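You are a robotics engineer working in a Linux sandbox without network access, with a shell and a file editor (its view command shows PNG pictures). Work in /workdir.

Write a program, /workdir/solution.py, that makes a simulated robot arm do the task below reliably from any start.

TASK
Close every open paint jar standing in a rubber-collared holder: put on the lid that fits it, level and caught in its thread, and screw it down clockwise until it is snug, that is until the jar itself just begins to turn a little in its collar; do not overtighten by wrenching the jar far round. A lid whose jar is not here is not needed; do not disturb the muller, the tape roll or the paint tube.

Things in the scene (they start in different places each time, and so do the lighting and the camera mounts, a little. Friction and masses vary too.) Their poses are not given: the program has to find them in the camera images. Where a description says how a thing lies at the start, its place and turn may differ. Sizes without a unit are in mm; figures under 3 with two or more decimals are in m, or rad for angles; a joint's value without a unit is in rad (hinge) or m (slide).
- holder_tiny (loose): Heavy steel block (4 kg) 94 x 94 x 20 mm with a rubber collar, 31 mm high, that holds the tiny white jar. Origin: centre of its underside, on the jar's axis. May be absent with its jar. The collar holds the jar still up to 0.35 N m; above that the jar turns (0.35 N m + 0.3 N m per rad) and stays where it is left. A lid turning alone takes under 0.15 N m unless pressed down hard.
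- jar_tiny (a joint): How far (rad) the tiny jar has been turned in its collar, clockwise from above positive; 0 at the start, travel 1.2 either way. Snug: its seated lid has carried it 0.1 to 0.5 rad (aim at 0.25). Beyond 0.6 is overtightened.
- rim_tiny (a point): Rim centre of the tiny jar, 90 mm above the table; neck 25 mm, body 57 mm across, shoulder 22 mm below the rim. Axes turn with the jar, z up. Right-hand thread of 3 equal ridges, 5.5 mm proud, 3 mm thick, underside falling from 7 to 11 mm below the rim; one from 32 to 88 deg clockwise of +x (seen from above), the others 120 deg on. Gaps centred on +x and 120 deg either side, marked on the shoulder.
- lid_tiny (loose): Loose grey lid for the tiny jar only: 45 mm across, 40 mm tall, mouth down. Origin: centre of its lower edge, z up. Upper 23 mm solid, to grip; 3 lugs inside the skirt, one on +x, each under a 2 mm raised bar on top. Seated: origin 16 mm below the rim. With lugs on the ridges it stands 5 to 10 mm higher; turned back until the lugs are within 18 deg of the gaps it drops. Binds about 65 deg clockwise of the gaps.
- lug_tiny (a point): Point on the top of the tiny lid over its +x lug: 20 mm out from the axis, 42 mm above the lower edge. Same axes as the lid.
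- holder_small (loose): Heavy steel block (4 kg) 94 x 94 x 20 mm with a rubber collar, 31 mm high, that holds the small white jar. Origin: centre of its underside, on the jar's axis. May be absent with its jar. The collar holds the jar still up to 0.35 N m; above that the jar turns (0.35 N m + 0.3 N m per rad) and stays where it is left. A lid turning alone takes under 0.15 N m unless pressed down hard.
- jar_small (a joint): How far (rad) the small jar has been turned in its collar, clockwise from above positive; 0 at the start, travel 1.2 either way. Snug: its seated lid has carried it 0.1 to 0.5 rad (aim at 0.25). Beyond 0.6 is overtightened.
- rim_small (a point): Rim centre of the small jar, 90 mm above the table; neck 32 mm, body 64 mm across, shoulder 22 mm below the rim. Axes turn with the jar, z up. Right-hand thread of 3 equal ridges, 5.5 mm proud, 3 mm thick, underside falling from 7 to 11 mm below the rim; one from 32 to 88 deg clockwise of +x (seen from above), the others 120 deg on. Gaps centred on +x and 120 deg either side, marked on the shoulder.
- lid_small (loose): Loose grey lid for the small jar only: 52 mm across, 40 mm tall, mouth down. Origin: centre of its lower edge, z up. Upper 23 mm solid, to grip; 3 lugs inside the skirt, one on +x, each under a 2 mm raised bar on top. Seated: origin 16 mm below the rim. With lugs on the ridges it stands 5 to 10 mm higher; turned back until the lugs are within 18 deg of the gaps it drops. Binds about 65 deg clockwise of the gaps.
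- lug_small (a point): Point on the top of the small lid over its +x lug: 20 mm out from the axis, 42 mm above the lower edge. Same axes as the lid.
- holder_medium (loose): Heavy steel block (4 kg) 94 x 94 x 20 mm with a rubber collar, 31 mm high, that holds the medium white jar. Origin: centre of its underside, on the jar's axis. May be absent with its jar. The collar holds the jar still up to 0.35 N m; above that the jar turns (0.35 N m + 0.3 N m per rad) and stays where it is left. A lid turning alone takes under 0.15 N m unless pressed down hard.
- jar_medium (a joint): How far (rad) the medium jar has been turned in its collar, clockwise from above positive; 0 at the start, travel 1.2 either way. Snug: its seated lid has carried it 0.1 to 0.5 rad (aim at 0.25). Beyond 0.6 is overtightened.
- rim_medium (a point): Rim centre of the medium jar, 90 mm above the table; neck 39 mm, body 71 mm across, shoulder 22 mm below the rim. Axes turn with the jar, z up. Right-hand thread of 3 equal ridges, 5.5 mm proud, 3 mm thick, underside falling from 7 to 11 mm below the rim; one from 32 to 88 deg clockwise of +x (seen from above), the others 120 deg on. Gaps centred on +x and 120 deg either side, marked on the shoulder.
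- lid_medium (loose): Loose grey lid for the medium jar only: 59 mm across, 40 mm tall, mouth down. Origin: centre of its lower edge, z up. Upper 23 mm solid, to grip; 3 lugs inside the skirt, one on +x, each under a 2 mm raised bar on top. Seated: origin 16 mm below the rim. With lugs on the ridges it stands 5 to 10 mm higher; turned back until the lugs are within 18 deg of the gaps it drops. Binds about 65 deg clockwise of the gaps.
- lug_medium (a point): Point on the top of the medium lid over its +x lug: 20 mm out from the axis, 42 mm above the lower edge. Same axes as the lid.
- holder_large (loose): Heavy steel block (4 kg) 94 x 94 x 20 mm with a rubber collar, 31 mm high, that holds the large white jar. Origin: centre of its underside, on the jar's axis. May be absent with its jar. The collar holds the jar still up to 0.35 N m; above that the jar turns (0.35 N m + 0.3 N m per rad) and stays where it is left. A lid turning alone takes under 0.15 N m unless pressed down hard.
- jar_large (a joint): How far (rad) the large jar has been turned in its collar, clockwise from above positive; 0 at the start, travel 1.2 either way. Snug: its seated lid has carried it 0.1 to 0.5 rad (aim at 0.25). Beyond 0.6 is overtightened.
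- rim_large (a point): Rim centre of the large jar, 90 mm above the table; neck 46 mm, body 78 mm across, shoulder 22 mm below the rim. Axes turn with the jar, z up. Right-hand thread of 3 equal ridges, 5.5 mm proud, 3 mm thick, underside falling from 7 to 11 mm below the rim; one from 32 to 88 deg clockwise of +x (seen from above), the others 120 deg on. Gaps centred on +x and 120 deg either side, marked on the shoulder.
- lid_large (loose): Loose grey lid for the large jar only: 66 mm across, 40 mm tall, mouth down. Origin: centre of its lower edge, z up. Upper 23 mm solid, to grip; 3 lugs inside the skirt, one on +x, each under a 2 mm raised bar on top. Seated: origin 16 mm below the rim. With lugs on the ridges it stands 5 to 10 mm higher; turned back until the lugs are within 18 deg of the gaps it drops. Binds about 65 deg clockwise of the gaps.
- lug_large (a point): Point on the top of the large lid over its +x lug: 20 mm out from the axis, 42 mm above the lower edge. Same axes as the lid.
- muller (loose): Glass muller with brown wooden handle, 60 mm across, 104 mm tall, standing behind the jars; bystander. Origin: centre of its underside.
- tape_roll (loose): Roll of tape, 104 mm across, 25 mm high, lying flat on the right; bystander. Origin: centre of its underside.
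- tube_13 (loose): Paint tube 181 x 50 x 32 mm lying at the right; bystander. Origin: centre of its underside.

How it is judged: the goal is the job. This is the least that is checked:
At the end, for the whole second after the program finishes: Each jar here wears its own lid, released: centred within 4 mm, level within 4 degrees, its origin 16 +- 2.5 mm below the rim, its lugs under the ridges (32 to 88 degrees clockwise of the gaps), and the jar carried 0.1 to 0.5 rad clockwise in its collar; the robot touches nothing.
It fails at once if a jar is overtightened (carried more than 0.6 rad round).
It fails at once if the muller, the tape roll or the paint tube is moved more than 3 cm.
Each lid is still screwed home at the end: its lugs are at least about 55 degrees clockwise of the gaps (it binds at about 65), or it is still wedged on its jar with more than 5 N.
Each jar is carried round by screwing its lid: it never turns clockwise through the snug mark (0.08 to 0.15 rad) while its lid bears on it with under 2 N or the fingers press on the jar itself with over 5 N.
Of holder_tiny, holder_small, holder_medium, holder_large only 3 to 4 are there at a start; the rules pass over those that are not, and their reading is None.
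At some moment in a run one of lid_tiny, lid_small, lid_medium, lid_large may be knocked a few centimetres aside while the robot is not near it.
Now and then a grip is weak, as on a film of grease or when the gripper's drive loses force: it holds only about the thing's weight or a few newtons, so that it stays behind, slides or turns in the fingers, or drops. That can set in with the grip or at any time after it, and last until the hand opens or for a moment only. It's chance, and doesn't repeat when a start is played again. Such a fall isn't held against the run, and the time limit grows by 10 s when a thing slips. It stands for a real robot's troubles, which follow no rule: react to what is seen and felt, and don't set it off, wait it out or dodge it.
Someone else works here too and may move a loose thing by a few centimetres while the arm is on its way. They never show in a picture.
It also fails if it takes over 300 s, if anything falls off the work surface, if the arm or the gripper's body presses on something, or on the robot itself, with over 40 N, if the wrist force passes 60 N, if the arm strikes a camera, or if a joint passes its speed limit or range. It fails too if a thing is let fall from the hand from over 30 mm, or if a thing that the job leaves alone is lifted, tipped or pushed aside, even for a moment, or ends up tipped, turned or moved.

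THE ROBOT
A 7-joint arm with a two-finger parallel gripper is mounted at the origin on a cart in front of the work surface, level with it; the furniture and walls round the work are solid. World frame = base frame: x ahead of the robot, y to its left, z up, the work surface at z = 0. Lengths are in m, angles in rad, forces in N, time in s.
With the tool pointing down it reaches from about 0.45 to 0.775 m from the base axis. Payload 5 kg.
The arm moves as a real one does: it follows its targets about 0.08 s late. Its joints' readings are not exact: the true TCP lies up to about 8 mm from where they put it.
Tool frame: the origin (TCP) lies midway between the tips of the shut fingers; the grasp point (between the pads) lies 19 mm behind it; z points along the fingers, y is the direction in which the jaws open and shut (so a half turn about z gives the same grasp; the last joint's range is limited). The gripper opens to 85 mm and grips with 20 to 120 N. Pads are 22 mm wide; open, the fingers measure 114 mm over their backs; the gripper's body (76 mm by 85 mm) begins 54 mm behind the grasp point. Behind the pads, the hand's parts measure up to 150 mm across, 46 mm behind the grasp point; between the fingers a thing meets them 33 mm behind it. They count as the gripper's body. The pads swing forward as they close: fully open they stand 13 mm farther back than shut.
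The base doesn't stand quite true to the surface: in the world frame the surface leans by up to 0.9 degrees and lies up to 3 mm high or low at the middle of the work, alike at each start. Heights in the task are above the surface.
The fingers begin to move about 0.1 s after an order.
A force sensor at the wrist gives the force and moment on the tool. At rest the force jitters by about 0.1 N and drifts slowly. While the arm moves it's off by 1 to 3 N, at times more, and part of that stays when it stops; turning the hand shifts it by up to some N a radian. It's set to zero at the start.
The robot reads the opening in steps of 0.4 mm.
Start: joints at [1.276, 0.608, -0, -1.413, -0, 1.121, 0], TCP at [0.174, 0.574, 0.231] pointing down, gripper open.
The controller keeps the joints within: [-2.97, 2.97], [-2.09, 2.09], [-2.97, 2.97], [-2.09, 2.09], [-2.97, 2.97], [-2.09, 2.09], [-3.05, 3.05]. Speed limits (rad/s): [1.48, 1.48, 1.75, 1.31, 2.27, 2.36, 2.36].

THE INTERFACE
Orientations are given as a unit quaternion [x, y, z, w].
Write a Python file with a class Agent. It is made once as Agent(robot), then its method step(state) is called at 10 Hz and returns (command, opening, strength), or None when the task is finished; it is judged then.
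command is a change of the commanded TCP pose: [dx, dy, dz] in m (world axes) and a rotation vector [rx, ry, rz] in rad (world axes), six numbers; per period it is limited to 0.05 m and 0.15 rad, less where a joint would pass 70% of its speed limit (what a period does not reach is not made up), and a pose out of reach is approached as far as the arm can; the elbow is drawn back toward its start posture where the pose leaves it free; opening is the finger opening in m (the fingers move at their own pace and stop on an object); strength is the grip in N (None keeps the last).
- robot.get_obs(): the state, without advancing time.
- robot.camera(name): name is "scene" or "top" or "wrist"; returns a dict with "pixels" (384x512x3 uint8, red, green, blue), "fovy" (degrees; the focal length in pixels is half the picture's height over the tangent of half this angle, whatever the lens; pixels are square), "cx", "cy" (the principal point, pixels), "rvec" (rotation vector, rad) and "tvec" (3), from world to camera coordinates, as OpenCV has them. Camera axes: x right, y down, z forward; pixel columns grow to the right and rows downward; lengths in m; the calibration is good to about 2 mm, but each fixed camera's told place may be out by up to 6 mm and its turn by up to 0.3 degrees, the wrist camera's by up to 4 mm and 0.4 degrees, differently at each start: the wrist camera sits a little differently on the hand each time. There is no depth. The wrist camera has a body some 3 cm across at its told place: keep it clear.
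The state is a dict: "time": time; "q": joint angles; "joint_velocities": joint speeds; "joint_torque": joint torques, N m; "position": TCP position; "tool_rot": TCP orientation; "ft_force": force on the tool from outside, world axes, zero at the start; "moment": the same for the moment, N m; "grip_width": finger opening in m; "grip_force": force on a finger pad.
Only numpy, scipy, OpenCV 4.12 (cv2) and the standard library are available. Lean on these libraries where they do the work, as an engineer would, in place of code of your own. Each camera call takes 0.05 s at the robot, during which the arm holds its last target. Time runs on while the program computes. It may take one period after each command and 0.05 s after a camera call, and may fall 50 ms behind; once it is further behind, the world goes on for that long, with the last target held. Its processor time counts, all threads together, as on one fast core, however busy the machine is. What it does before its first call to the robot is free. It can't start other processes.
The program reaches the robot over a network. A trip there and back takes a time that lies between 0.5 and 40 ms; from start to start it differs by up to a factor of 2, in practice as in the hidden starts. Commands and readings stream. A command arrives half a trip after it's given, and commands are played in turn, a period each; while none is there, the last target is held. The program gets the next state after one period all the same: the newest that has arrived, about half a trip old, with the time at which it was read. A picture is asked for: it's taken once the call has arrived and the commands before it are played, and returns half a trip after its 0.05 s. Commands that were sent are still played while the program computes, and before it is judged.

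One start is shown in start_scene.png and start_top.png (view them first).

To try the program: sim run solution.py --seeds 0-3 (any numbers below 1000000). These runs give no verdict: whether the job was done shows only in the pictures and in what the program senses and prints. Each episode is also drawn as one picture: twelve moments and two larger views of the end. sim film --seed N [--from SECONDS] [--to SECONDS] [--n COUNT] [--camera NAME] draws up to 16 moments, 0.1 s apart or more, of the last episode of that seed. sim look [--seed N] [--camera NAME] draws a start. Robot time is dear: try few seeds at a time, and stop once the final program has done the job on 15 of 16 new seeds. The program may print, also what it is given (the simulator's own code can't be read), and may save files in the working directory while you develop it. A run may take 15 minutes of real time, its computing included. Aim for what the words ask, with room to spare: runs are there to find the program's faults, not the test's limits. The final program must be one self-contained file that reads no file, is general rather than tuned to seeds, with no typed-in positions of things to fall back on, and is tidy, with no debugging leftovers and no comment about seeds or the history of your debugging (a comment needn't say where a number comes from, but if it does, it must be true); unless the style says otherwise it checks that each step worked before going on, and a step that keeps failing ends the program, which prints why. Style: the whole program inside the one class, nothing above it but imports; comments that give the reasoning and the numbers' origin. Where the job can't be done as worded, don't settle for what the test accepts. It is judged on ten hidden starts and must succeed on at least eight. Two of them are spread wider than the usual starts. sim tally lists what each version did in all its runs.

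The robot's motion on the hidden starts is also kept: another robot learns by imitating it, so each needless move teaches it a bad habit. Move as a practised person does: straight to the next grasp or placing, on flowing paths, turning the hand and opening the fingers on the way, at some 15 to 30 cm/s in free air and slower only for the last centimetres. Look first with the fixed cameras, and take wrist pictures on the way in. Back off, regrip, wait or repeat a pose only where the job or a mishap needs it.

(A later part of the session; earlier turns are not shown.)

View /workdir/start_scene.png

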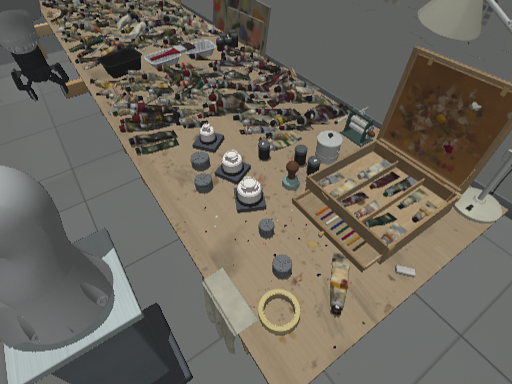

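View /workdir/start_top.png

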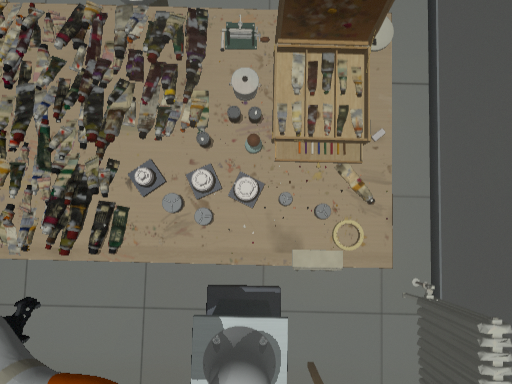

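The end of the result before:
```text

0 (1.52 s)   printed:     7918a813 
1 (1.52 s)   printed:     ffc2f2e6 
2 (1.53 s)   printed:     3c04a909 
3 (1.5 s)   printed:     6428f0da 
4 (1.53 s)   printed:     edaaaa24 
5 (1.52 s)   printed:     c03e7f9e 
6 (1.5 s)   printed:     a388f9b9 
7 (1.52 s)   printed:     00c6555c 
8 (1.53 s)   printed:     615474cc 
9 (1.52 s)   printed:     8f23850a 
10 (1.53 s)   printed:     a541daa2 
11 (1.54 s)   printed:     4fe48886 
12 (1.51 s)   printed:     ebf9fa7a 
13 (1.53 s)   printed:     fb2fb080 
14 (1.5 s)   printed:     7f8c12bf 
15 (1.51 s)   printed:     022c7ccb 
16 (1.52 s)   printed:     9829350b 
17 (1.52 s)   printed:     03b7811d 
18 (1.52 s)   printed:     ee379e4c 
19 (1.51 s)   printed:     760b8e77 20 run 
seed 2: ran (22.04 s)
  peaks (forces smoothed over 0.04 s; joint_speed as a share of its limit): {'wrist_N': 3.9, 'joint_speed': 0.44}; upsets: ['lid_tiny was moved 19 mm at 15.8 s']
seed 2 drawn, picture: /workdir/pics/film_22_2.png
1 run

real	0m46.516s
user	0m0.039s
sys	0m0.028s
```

```bash
cd /workdir; cat > dev/common.py <<'E'
import pickle,numpy as np,cv2
from scipy.spatial.transform import Rotation as R
np.set_printoptions(precision=4,suppress=True,linewidth=170)
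def first():
    out={}
    for l in open('/workdir/dev/first/index.txt'):
        w=l.split()
        if len(w)>4: out[int(w[0])]=pickle.load(open(f'/workdir/dev/first/{w[4]}.pkl','rb'))
    return out
def tile(ims,n,path='/tmp/a.png'):
    ims=list(ims)
    while len(ims)%n: ims.append(np.zeros_like(ims[0]))
    cv2.imwrite(path,np.vstack([np.hstack(ims[i:i+n]) for i in range(0,len(ims),n)])[...,::-1])
E
cat > dev/v2.py <<'E'
from common import *
F=first()
for s,p in F.items():
    st=p['st'];c=p['wrist']
    Rc=R.from_rotvec(np.ravel(c['rvec'])).as_matrix(); C=-Rc.T@np.ravel(c['tvec']);Rt=R.from_quat(st['tool_rot']).as_matrix()
    t=p['top'];Rk=R.from_rotvec(np.ravel(t['rvec'])).as_matrix()
    print(s,Rt.T@(C-st['position'])*1e3,R.from_matrix(Rt.T@Rc.T).as_euler('ZXY',degrees=True),'%.1f %.1f %.1f'%(c['fovy'],c['cx'],c['cy']),-Rk.T@np.ravel(t['tvec']),'%.1f'%t['fovy'],st['grip_width'],st['position'])
tile([cv2.resize(p['wrist']['pixels'][200:384,130:480],None,fx=1.4,fy=1.4) for p in F.values()],4)
log,pics=pickle.load(open('p3.pkl','rb'))
tile([c['pixels'] for n,c,st in pics if n=='wrist'][1:],3,'/tmp/b.png')
E
cd dev; python3 v2.py
```

View /tmp/a.png

View /tmp/b.png

```text
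0 [  83.1213  -18.4571 -142.6395] [ 89.8915 -18.9377  -0.0104] 67.1 257.7 183.1 [ 0.4844 -0.0143  1.3939] 49.6 0.085344 [0.1743 0.5741 0.2313]
1 [  83.1232  -18.4568 -142.637 ] [ 89.8918 -18.9369  -0.0105] 67.1 257.7 183.1 [ 0.4842 -0.025   1.3895] 49.6 0.085344 [0.1743 0.5741 0.2313]
2 [  83.13    -18.4499 -142.6295] [ 89.8921 -18.9369  -0.0106] 67.1 257.7 183.1 [ 0.4708 -0.0323  1.4186] 49.6 0.085344 [0.1743 0.5741 0.2313]
3 [  83.125   -18.4552 -142.6375] [ 89.8916 -18.9371  -0.0103] 67.1 257.7 183.1 [ 0.486  -0.0328  1.4133] 49.6 0.085344 [0.1743 0.5741 0.2313]
4 [  83.1185  -18.4566 -142.6344] [ 89.8921 -18.9373  -0.0104] 67.1 257.7 183.1 [ 0.4863 -0.0268  1.3861] 49.6 0.085344 [0.1743 0.5741 0.2313]
5 [  83.1311  -18.4514 -142.6329] [ 89.8922 -18.9373  -0.0105] 67.1 257.7 183.1 [ 0.4611 -0.0264  1.4164] 49.6 0.085344 [0.1743 0.5741 0.2313]
6 [  83.1236  -18.4594 -142.6349] [ 89.8916 -18.937   -0.0108] 67.1 257.7 183.1 [ 0.4689 -0.0451  1.4173] 49.6 0.085344 [0.1743 0.5741 0.2313]
7 [  83.1198  -18.4602 -142.6323] [ 89.8916 -18.9369  -0.0105] 67.1 257.7 183.1 [ 0.4855 -0.0161  1.3861] 49.6 0.085344 [0.1743 0.5741 0.2313]
8 [  83.1297  -18.4561 -142.6258] [ 89.8913 -18.9371  -0.0105] 67.1 257.7 183.1 [ 0.4599 -0.02    1.4082] 49.6 0.085344 [0.1743 0.5741 0.2313]
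9 [  83.1233  -18.4506 -142.6299] [ 89.8923 -18.9376  -0.0106] 67.1 257.7 183.1 [ 0.4586 -0.0312  1.4137] 49.6 0.085344 [0.1743 0.5741 0.2313]
10 [  83.1216  -18.4562 -142.6408] [ 89.8919 -18.9372  -0.0104] 67.1 257.7 183.1 [ 0.4737 -0.0301  1.42  ] 49.6 0.085344 [0.1743 0.5741 0.2313]
11 [  83.1284  -18.4549 -142.6276] [ 89.8917 -18.9365  -0.0106] 67.1 257.7 183.1 [ 0.4617 -0.0281  1.3877] 49.6 0.085344 [0.1743 0.5741 0.2313]
12 [  83.129   -18.4533 -142.6395] [ 89.8914 -18.937   -0.0105] 67.1 257.7 183.1 [ 0.4657 -0.0341  1.4193] 49.6 0.085344 [0.1743 0.5741 0.2313]
13 [  83.1253  -18.453  -142.6294] [ 89.8919 -18.9374  -0.0104] 67.1 257.7 183.1 [ 0.4846 -0.0406  1.3962] 49.6 0.085344 [0.1743 0.5741 0.2313]
14 [  83.1264  -18.4607 -142.6405] [ 89.891  -18.937   -0.0103] 67.1 257.7 183.1 [ 0.4605 -0.0309  1.3878] 49.6 0.085344 [0.1743 0.5741 0.2313]
15 [  83.1264  -18.4585 -142.6329] [ 89.8914 -18.9372  -0.0107] 67.1 257.7 183.1 [ 0.4643 -0.0422  1.387 ] 49.6 0.085344 [0.1743 0.5741 0.2313]
16 [  83.1285  -18.4526 -142.6331] [ 89.8918 -18.9366  -0.0104] 67.1 257.7 183.1 [ 0.4585 -0.0313  1.4187] 49.6 0.085344 [0.1743 0.5741 0.2313]
17 [  83.1308  -18.454  -142.6275] [ 89.8916 -18.937   -0.0106] 67.1 257.7 183.1 [ 0.4814 -0.0186  1.385 ] 49.6 0.085344 [0.1743 0.5741 0.2313]
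18 [  83.1326  -18.4527 -142.6347] [ 89.8917 -18.9369  -0.0108] 67.1 257.7 183.1 [ 0.4555 -0.0384  1.4127] 49.6 0.085344 [0.1743 0.5741 0.2313]
19 [  83.1329  -18.4553 -142.6354] [ 89.8914 -18.9374  -0.0106] 67.1 257.7 183.1 [ 0.4661 -0.0356  1.4159] 49.6 0.085344 [0.1743 0.5741 0.2313]
```

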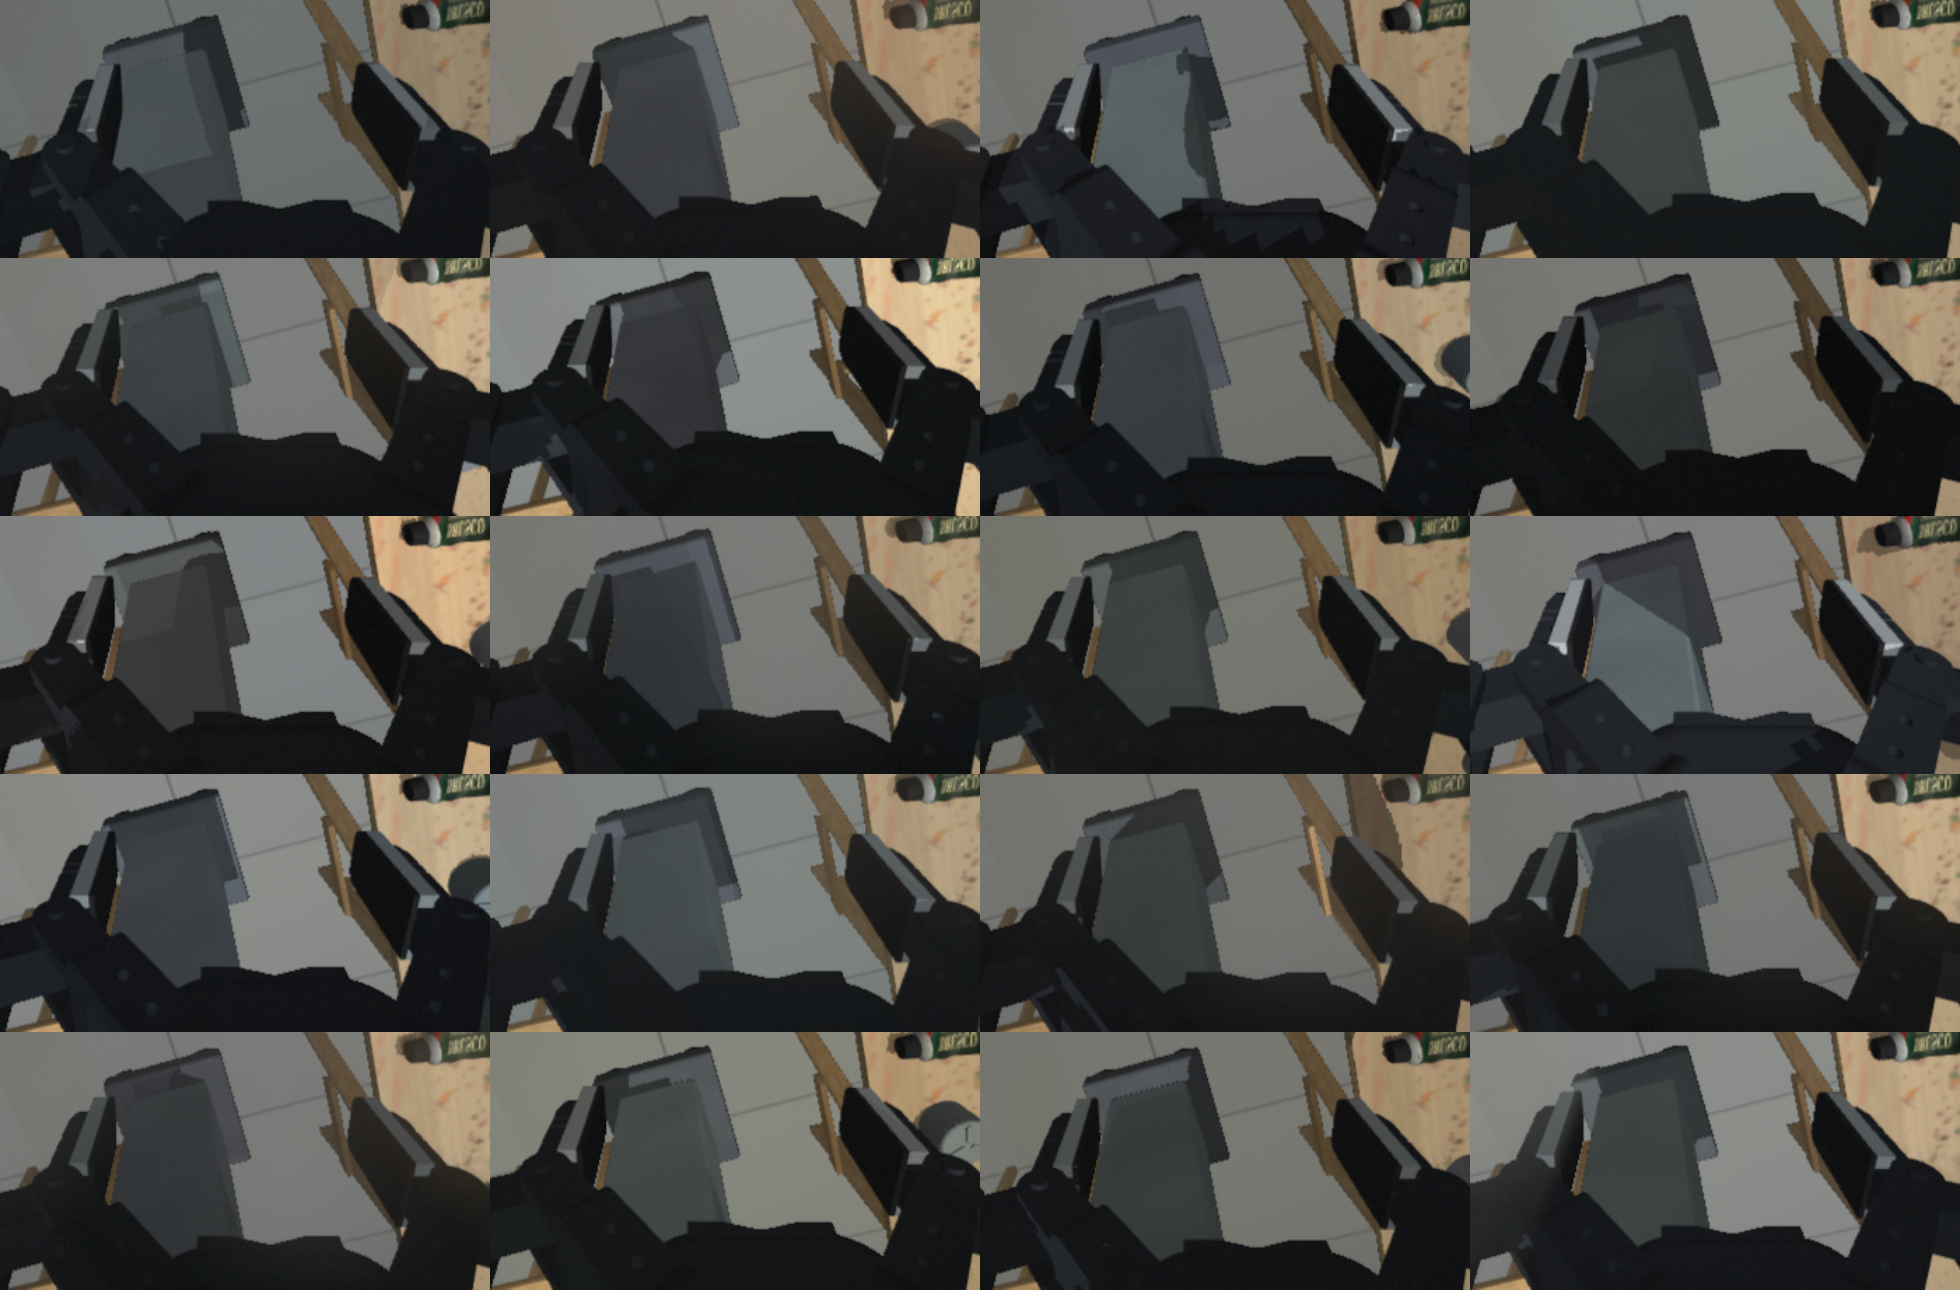

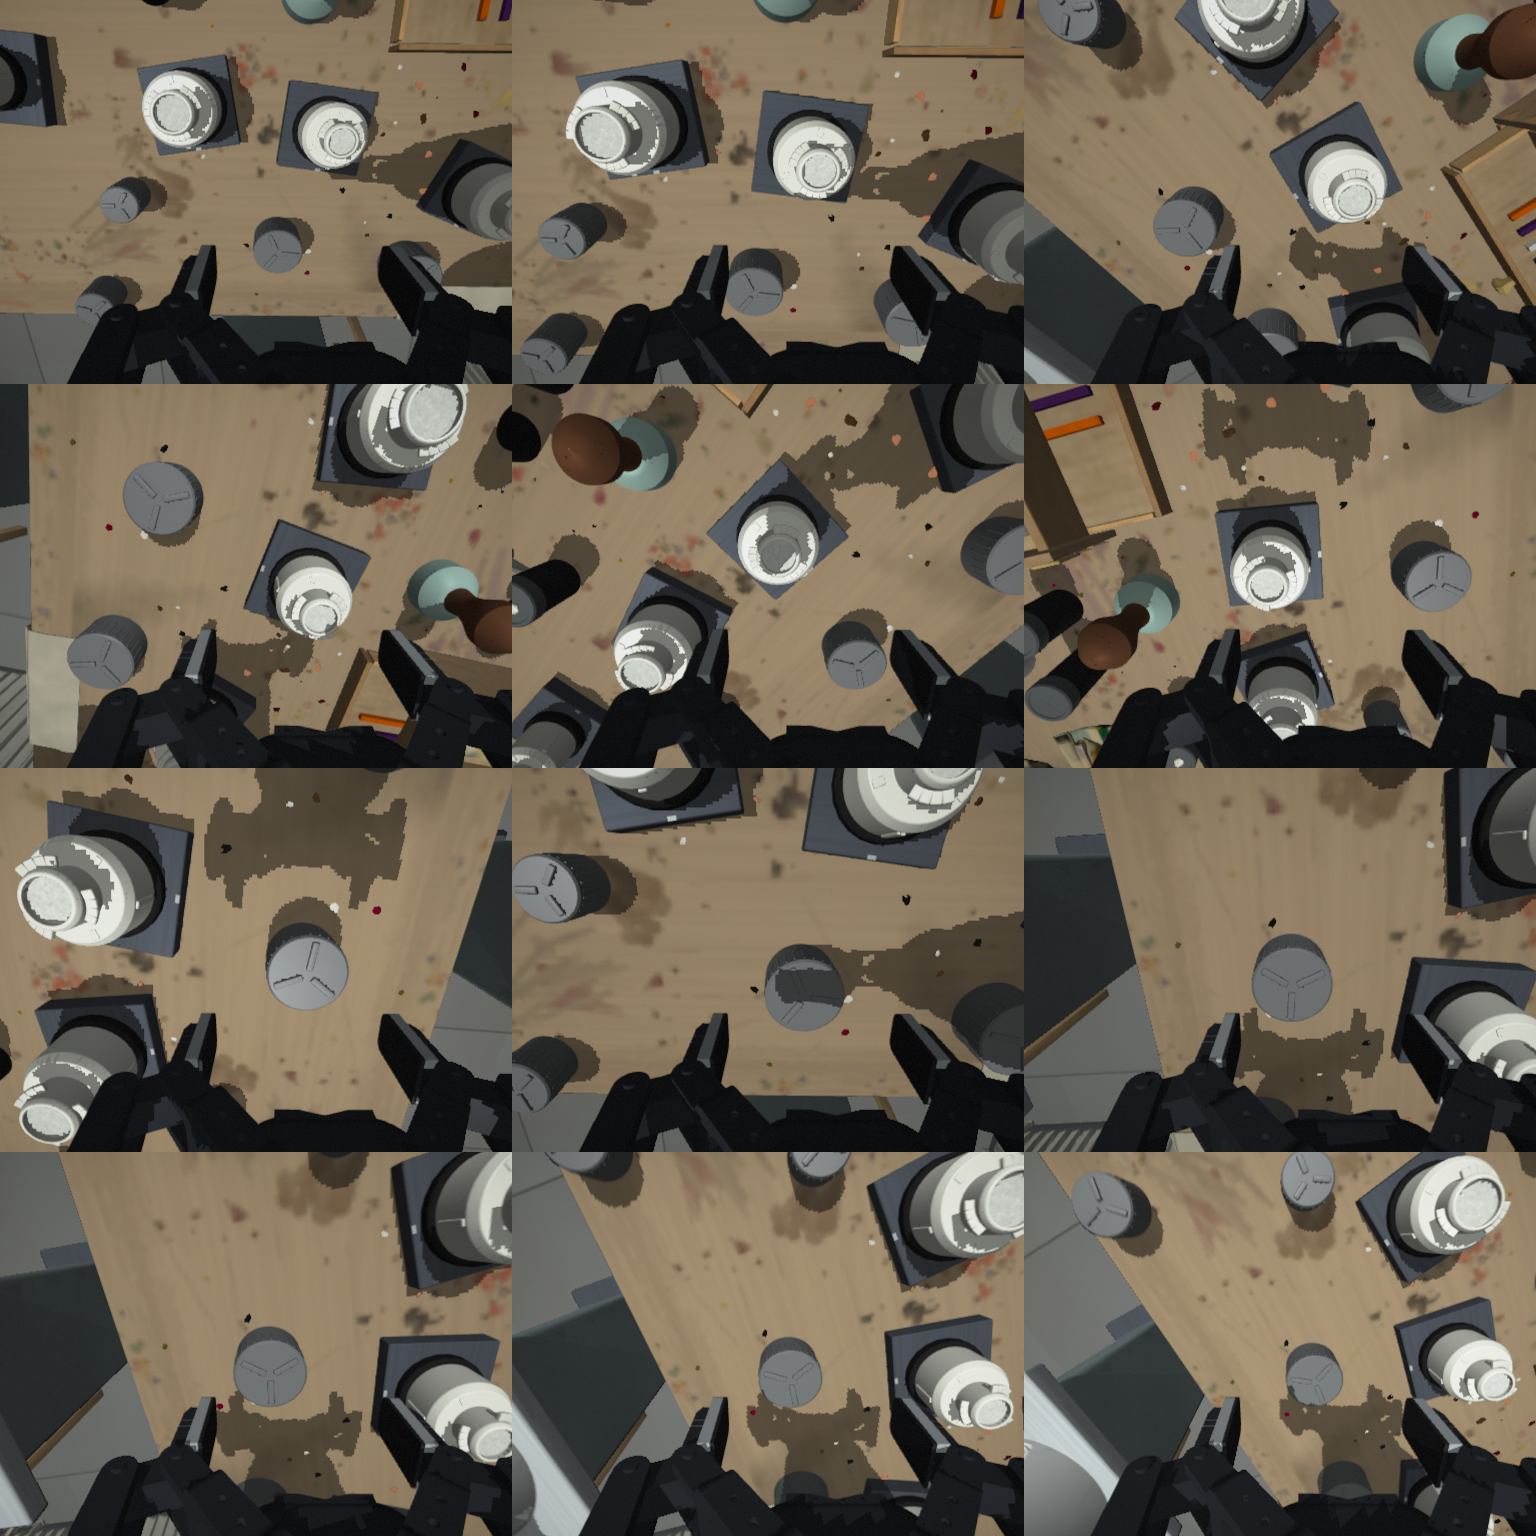

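```bash
cd /workdir/dev; cat > ba.py <<'E'
from common import *
from scipy.optimize import least_squares
import sys
views=[]
for f in('p3.pkl','p1.pkl'):
    log,pics=pickle.load(open(f,'rb'))
    ws=[(c,st) for n,c,st in pics if n=='wrist'][1:]
    if f=='p1.pkl': ws=ws[1:5]
    for c,st in ws:
        Rc=R.from_rotvec(np.ravel(c['rvec'])).as_matrix().T
        views.append(dict(im=c['pixels'].astype(np.float32),R=Rc,C=-Rc@np.ravel(c['tvec']),f=192/np.tan(np.radians(c['fovy']/2)),c=np.array([c['cx'],c['cy']]),st=st))
def proj(v,P,k):
    Rc=v['R']@R.from_rotvec(k[3:6]).as_matrix(); C=v['C']+v['R']@k[:3]
    X=(P-C)@Rc; u=X[:,:2]/X[:,2:]
    return u*(1+k[6]*(u**2).sum(1,keepdims=True))*v['f']*(1+k[7])+v['c']
def back(v,uv,z):
    d=v['R']@np.r_[(np.array(uv)-v['c'])/v['f'],1]; return v['C']+d*(z-v['C'][2])/d[2]
if __name__=='__main__':
    v=views[1]
    for uv in[(252,91),(360,105),(337,201),(240,191)]: print(back(v,uv,0.02))
    for uv in[(65,76),(178,62),(195,165)]: print(back(v,uv,0.02))
    print(back(v,(243,289),0.04))
E
python3 ba.py
```

```text
[0.6472 0.0034 0.02  ]
[ 0.6357 -0.0914  0.02  ]
[ 0.5446 -0.0794  0.02  ]
[0.5549 0.0155 0.02  ]
[0.6591 0.1626 0.02  ]
[0.6703 0.0654 0.02  ]
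[0.5809 0.0573 0.02  ]
[0.4563 0.0131 0.04  ]
```

```bash
cd /workdir/dev; cat > ba2.py <<'E'
from ba import *
def edges(im,uv,n,kind,rng):
    s=np.arange(-rng-2,rng+2.01,0.5)
    Q=(uv[:,None]+s[None,:,None]*n[:,None]).astype(np.float32)
    I=cv2.remap(im,Q[...,0],Q[...,1],cv2.INTER_LINEAR)
    L=np.log(I.mean(2)+8); ch=(I[...,0]-I[...,2])/(I[...,0]+I[...,2]+16)
    dl=L[:,4:]-L[:,:-4]; dc=ch[:,4:]-ch[:,:-4]
    S=np.where(kind[:,None]==0,5*dc+0.2*abs(dl),kind[:,None]*dl)
    S=np.minimum(S,1.0+0.1*S)*np.exp(-0.5*(s[2:-2]/rng)**2)
    j=np.clip(S[:,1:-1].argmax(1)+3,4,len(s)-5); r=np.arange(len(uv))
    w=S[r,j-2]
    seg=I[r[:,None],j[:,None]+np.arange(-4,5)]
    d=seg[:,-2:].mean(1)-seg[:,:2].mean(1)
    g=np.maximum(np.einsum('nkc,nc->nk',np.diff(seg,axis=1),d),0)**2+1e-9
    off=s[j]+(g*np.arange(-3.5,4)*0.5).sum(1)/g.sum(1)
    return off,w
def hidden(P,C,cyl):
    h=np.zeros(len(P),bool)
    for x,y,r,z0,z1 in cyl:
        t0=np.clip((z0-P[:,2])/(C[2]-P[:,2]),0,1);t1=np.clip((z1-P[:,2])/(C[2]-P[:,2]),0,1)
        d=C[:2]-P[:,:2];e=np.array([x,y])-P[:,:2]
        t=np.clip((e*d).sum(1)/(d*d).sum(1),t0,t1)
        h|=(t1>t0)&(np.linalg.norm(e-t[:,None]*d,axis=1)<r)
    return h
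# geometry: collar dr, collar z, junction dr, shoulder dr, shoulder z, chamfer z, half, neck dr, lid dr, lid z, body dr
G0=np.array([4,31,0,-3,68,64,47,0,0,40,0])*1e-3
names='collar_dr collar_z junc_dr sh_dr sh_z cham_z half neck_dr lid_dr lid_z body_dr'.split()
def model(kind,size,Cl,G):
    P=[];T=[];K=[];ID=[]
    def add(p,t,k,i,m=None):
        m=np.ones(len(p),bool) if m is None else m
        P.append(p[m]);T.append(t[m]);K.append(np.full(m.sum(),k));ID.append(np.full(m.sum(),i))
    a=np.linspace(0,2*np.pi,60,endpoint=False);u=np.c_[np.cos(a),np.sin(a),0*a];t=np.c_[-np.sin(a),np.cos(a),0*a];Z=np.array([0,0,1.])
    if kind=='lid':
        r=.0225+.0035*size; near=u@Cl>r
        add(u*(r+G[8])+Z*G[9],t,0,10,~near); add(u*(r+G[8])+Z*G[9],t,-1,11,u@Cl>r+.02); add(u*(r+G[8]),t,0,12,near)
    else:
        rb=.0285+.0035*size;rn=.0125+.0035*size
        for k in range(4):
            n=np.array([np.cos(k*np.pi/2),np.sin(k*np.pi/2),0]);tt=np.cross(Z,n);s=np.linspace(-.042,.042,16)[:,None]
            p=n*G[6]+s*tt;TT=np.tile(tt,(16,1))
            if n@Cl>.047:
                add(p,TT,0,0)
                if n@Cl>.08: add(p+Z*.02,TT,-1,1)
            else: add(p+Z*.02,TT,0,2)
        add(u*(rb+G[0])+Z*.02,t,1,3,u@Cl>rb+.004)
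        add(u*(rb+G[2])+Z*G[1],t,-1,4,u@Cl>rb+.015)
        add(u*(rb+G[3])+Z*G[4],t,-1,5,u@Cl>rb)
        add(u*(rb+G[10])+Z*G[5],t,-1,6,u@Cl>rb+.015)
        add(u*(rb+G[10])+Z*G[5],t,-1,7,u@Cl<0)
        add(u*(rn+G[7])+Z*.068,t,1,8,u@Cl>rn+.02)
    return [np.concatenate(x) for x in(P,T,K,ID)]
objs=[('jar',1),('jar',2),('lid',2)]
x=np.r_[np.zeros(8),G0,.596,-.038,0,0,0,-.12, .620,.109,0,0,0,.11, .4563,.0131,0,0,0,0]
def pose(x,i): p=x[19+6*i:25+6*i]; return p[:3],(R.from_rotvec([p[3],p[4],0])*R.from_rotvec([0,0,p[5]])).as_matrix()
for it,rng in enumerate([8,6,4,3,2.5,2]):
    M=[]
    for vi,v in enumerate(views):
        Rt=R.from_quat(v['st']['tool_rot']).as_matrix();tp=v['st']['position']
        cyl=[]
        for sg in(1,-1):
            cyl+=[(*(tp+Rt[:,1]*sg*.048)[:2],.018,tp[2]+.008,tp[2]+.06),(*(tp+Rt[:,1]*sg*.05)[:2],.028,tp[2]+.045,tp[2]+.12)]
        cyl+=[(*tp[:2],.045,tp[2]+.07,tp[2]+.12)]
        for i,(kind,size) in enumerate(objs):
            p,Ro=pose(x,i);Cl=Ro.T@(v['C']-p)
            P,T,K,ID=model(kind,size,Cl,x[8:19])
            ok=~hidden(P@Ro.T+p,v['C'],cyl)
            if kind=='jar':
                rb=.0285+.0035*size;rn=.0125+.0035*size
                ok&=~(hidden(P,Cl,[(0,0,rb+.001,.02,.066),(0,0,rb+.005,.02,.031)])&(ID<3))
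                ok&=~(hidden(P,Cl,[(0,0,rn+.006,.078,.086),(0,0,rn+.001,.068,.09)])&(ID!=8))
            uv=proj(v,P@Ro.T+p,x);tg=proj(v,(P+T*1e-4)@Ro.T+p,x)-uv;n=np.c_[-tg[:,1],tg[:,0]];n/=np.linalg.norm(n,axis=1,keepdims=True)
            ok&=(uv>6).all(1)&(uv<[505,377]).all(1)
            if it<2: ok&=(ID<3)|(ID>9)
            if ok.sum()<10: continue
            off,w=edges(v['im'],uv,n,K,rng);ok&=w>0.1
            M.append((vi,i,Cl,ok,uv+off[:,None]*n,n,ID))
    def res(x,parts=False):
        out=[]
        for vi,i,Cl,ok,m,n,ID in M:
            p,Ro=pose(x,i);P=model(*objs[i],Cl,x[8:19])[0]
            out.append(((proj(views[vi],P@Ro.T+p,x)-m)*n).sum(1)[ok])
        if parts: return out
        return np.concatenate(out+[(x[8:19]-G0)/np.array([3,.2,.3,3,.2,3,.1,.3,.3,.2,.3])*1e3*.5,x[[2]]*300,x[[34,35,36]]*50])
    x=least_squares(res,x,loss='cauchy',f_scale=.4,x_scale=1e-3,max_nfev=12).x
print('cam',x[:3]*1e3,np.degrees(x[3:6]),x[6:8]);print(dict(zip(names,np.round(x[8:19]*1e3,2).tolist())))
for i in range(3):print(x[19+6*i:22+6*i],np.degrees(x[22+6*i:25+6*i]))
rr=res(x,True);ids=np.concatenate([m[6][m[3]] for m in M]);r=np.concatenate(rr)
for i in np.unique(ids):print(i,(ids==i).sum(),'%.2f %.2f'%(np.median(r[ids==i]),1.48*np.median(abs(r[ids==i]))))
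print([ (m[0],m[1],round(float(np.median(abs(q))),2)) for m,q in zip(M,rr) if len(q)])
np.save('x.npy',x)
ims=[]
for vi in[1,3,5,6,9,11]:
    v=views[vi];im=cv2.resize(v['im'].astype(np.uint8),None,fx=4,fy=4,interpolation=cv2.INTER_CUBIC)
    for m in M:
        if m[0]==vi and m[1]==0:
            p,Ro=pose(x,0);P=model(*objs[0],m[2],x[8:19])[0]
            for q in proj(v,P@Ro.T+p,x)[m[3]]: cv2.circle(im,tuple(((q+.5)*4).astype(int)),1,(255,0,0),-1)
            c=proj(v,(p+[0,0,.04])[None],x)[0]*4
    ims.append(cv2.getRectSubPix(im,(640,640),tuple(c)))
tile(ims,3)
E
time python3 ba2.py
```

View /tmp/a.png

```text
cam [-3.0466 -4.2326  0.3589] [-0.2702  0.0115 -1.1338] [ 0.004  -0.0096]
{'collar_dr': 4.63, 'collar_z': 30.86, 'junc_dr': 0.16, 'sh_dr': -3.91, 'sh_z': 67.01, 'cham_z': 61.46, 'half': 46.88, 'neck_dr': 0.2, 'lid_dr': -0.06, 'lid_z': 37.61, 'body_dr': -0.16}
[ 0.5994 -0.0326  0.0016] [-0.0232  0.3972 -6.5623]
[0.6207 0.1164 0.0018] [0.1975 0.527  9.4658]
[0.4555 0.015  0.0035] [-0.6893  0.4635 -0.0032]
0 571 0.20 0.53
1 407 -0.26 0.50
2 543 0.01 0.45
3 609 -0.00 0.38
4 548 -0.01 0.32
5 323 -0.01 0.38
6 481 -0.06 0.40
7 242 0.11 0.50
8 403 0.05 0.47
10 327 -0.08 0.66
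11 257 0.07 0.45
12 334 -0.02 0.29
[(0, 0, 0.54), (0, 1, 0.36), (0, 2, 0.34), (1, 0, 0.25), (1, 1, 0.15), (2, 0, 0.2), (2, 1, 0.46), (2, 2, 0.6), (3, 0, 0.22), (3, 1, 0.37), (3, 2, 0.41), (4, 0, 0.21), (4, 1, 0.28), (5, 0, 0.16), (5, 2, 0.36), (6, 0, 0.19), (6, 1, 0.24), (6, 2, 0.27), (7, 0, 0.27), (7, 1, 0.49), (7, 2, 0.21), (8, 0, 0.44), (8, 1, 0.38), (8, 2, 0.33), (9, 0, 0.52), (9, 1, 0.42), (9, 2, 0.17), (10, 0, 0.41), (10, 1, 0.29), (10, 2, 0.15), (11, 0, 0.18), (11, 1, 0.31), (11, 2, 0.26), (12, 0, 0.21), (12, 1, 0.23), (12, 2, 0.19), (13, 0, 0.28), (13, 1, 0.38), (13, 2, 0.21), (14, 0, 0.4), (14, 1, 0.19), (14, 2, 0.42), (15, 0, 1.44), (15, 2, 0.61)]

real	0m50.971s
user	1m5.736s
sys	0m0.453s
```

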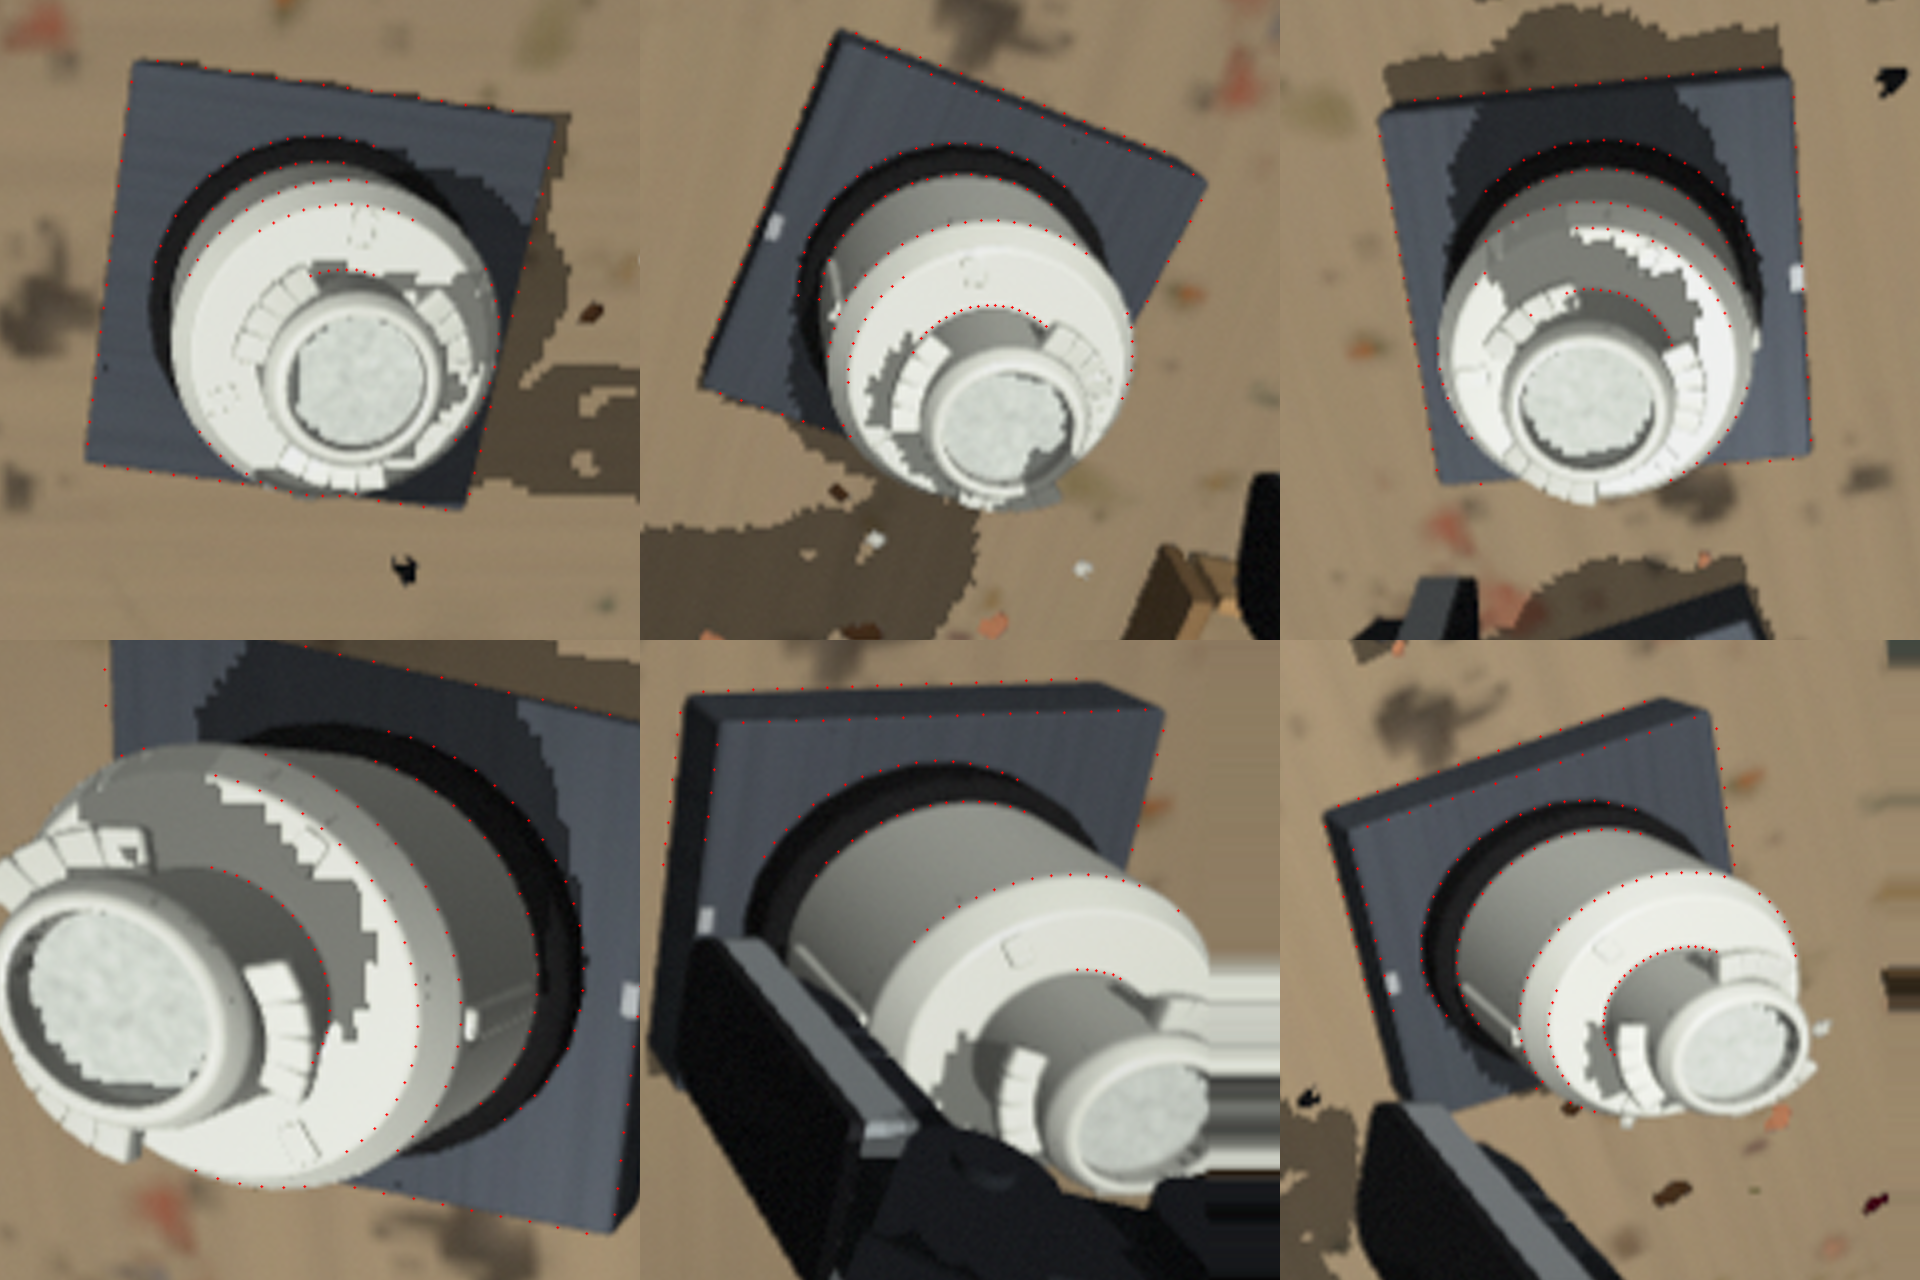

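```bash
cd /workdir/dev; cat > pad.py <<'E'
from ba import *
x=np.load('x.npy')
ims=[]
for vi in(7,):
  v=views[vi];st=v['st'];Rt=R.from_quat(st['tool_rot']).as_matrix()
  for sg in(-1,1):
    im=cv2.resize((255*(v['im']/255)**.6).astype(np.uint8),None,fx=8,fy=8,interpolation=cv2.INTER_CUBIC)
    P=np.array([[a,sg*b,c] for a in(-11,11) for b in(42.5,50) for c in(-13,-50.5)])*1e-3
    uv=proj(v,P@Rt.T+st['position'],x)
    for q in uv: cv2.circle(im,tuple(((q+.5)*8).astype(int)),3,(255,0,0),-1)
    ims.append(cv2.getRectSubPix(im,(800,900),tuple(uv.mean(0)*8)))
tile(ims,2)
E
python3 pad.py
```

View /tmp/a.png

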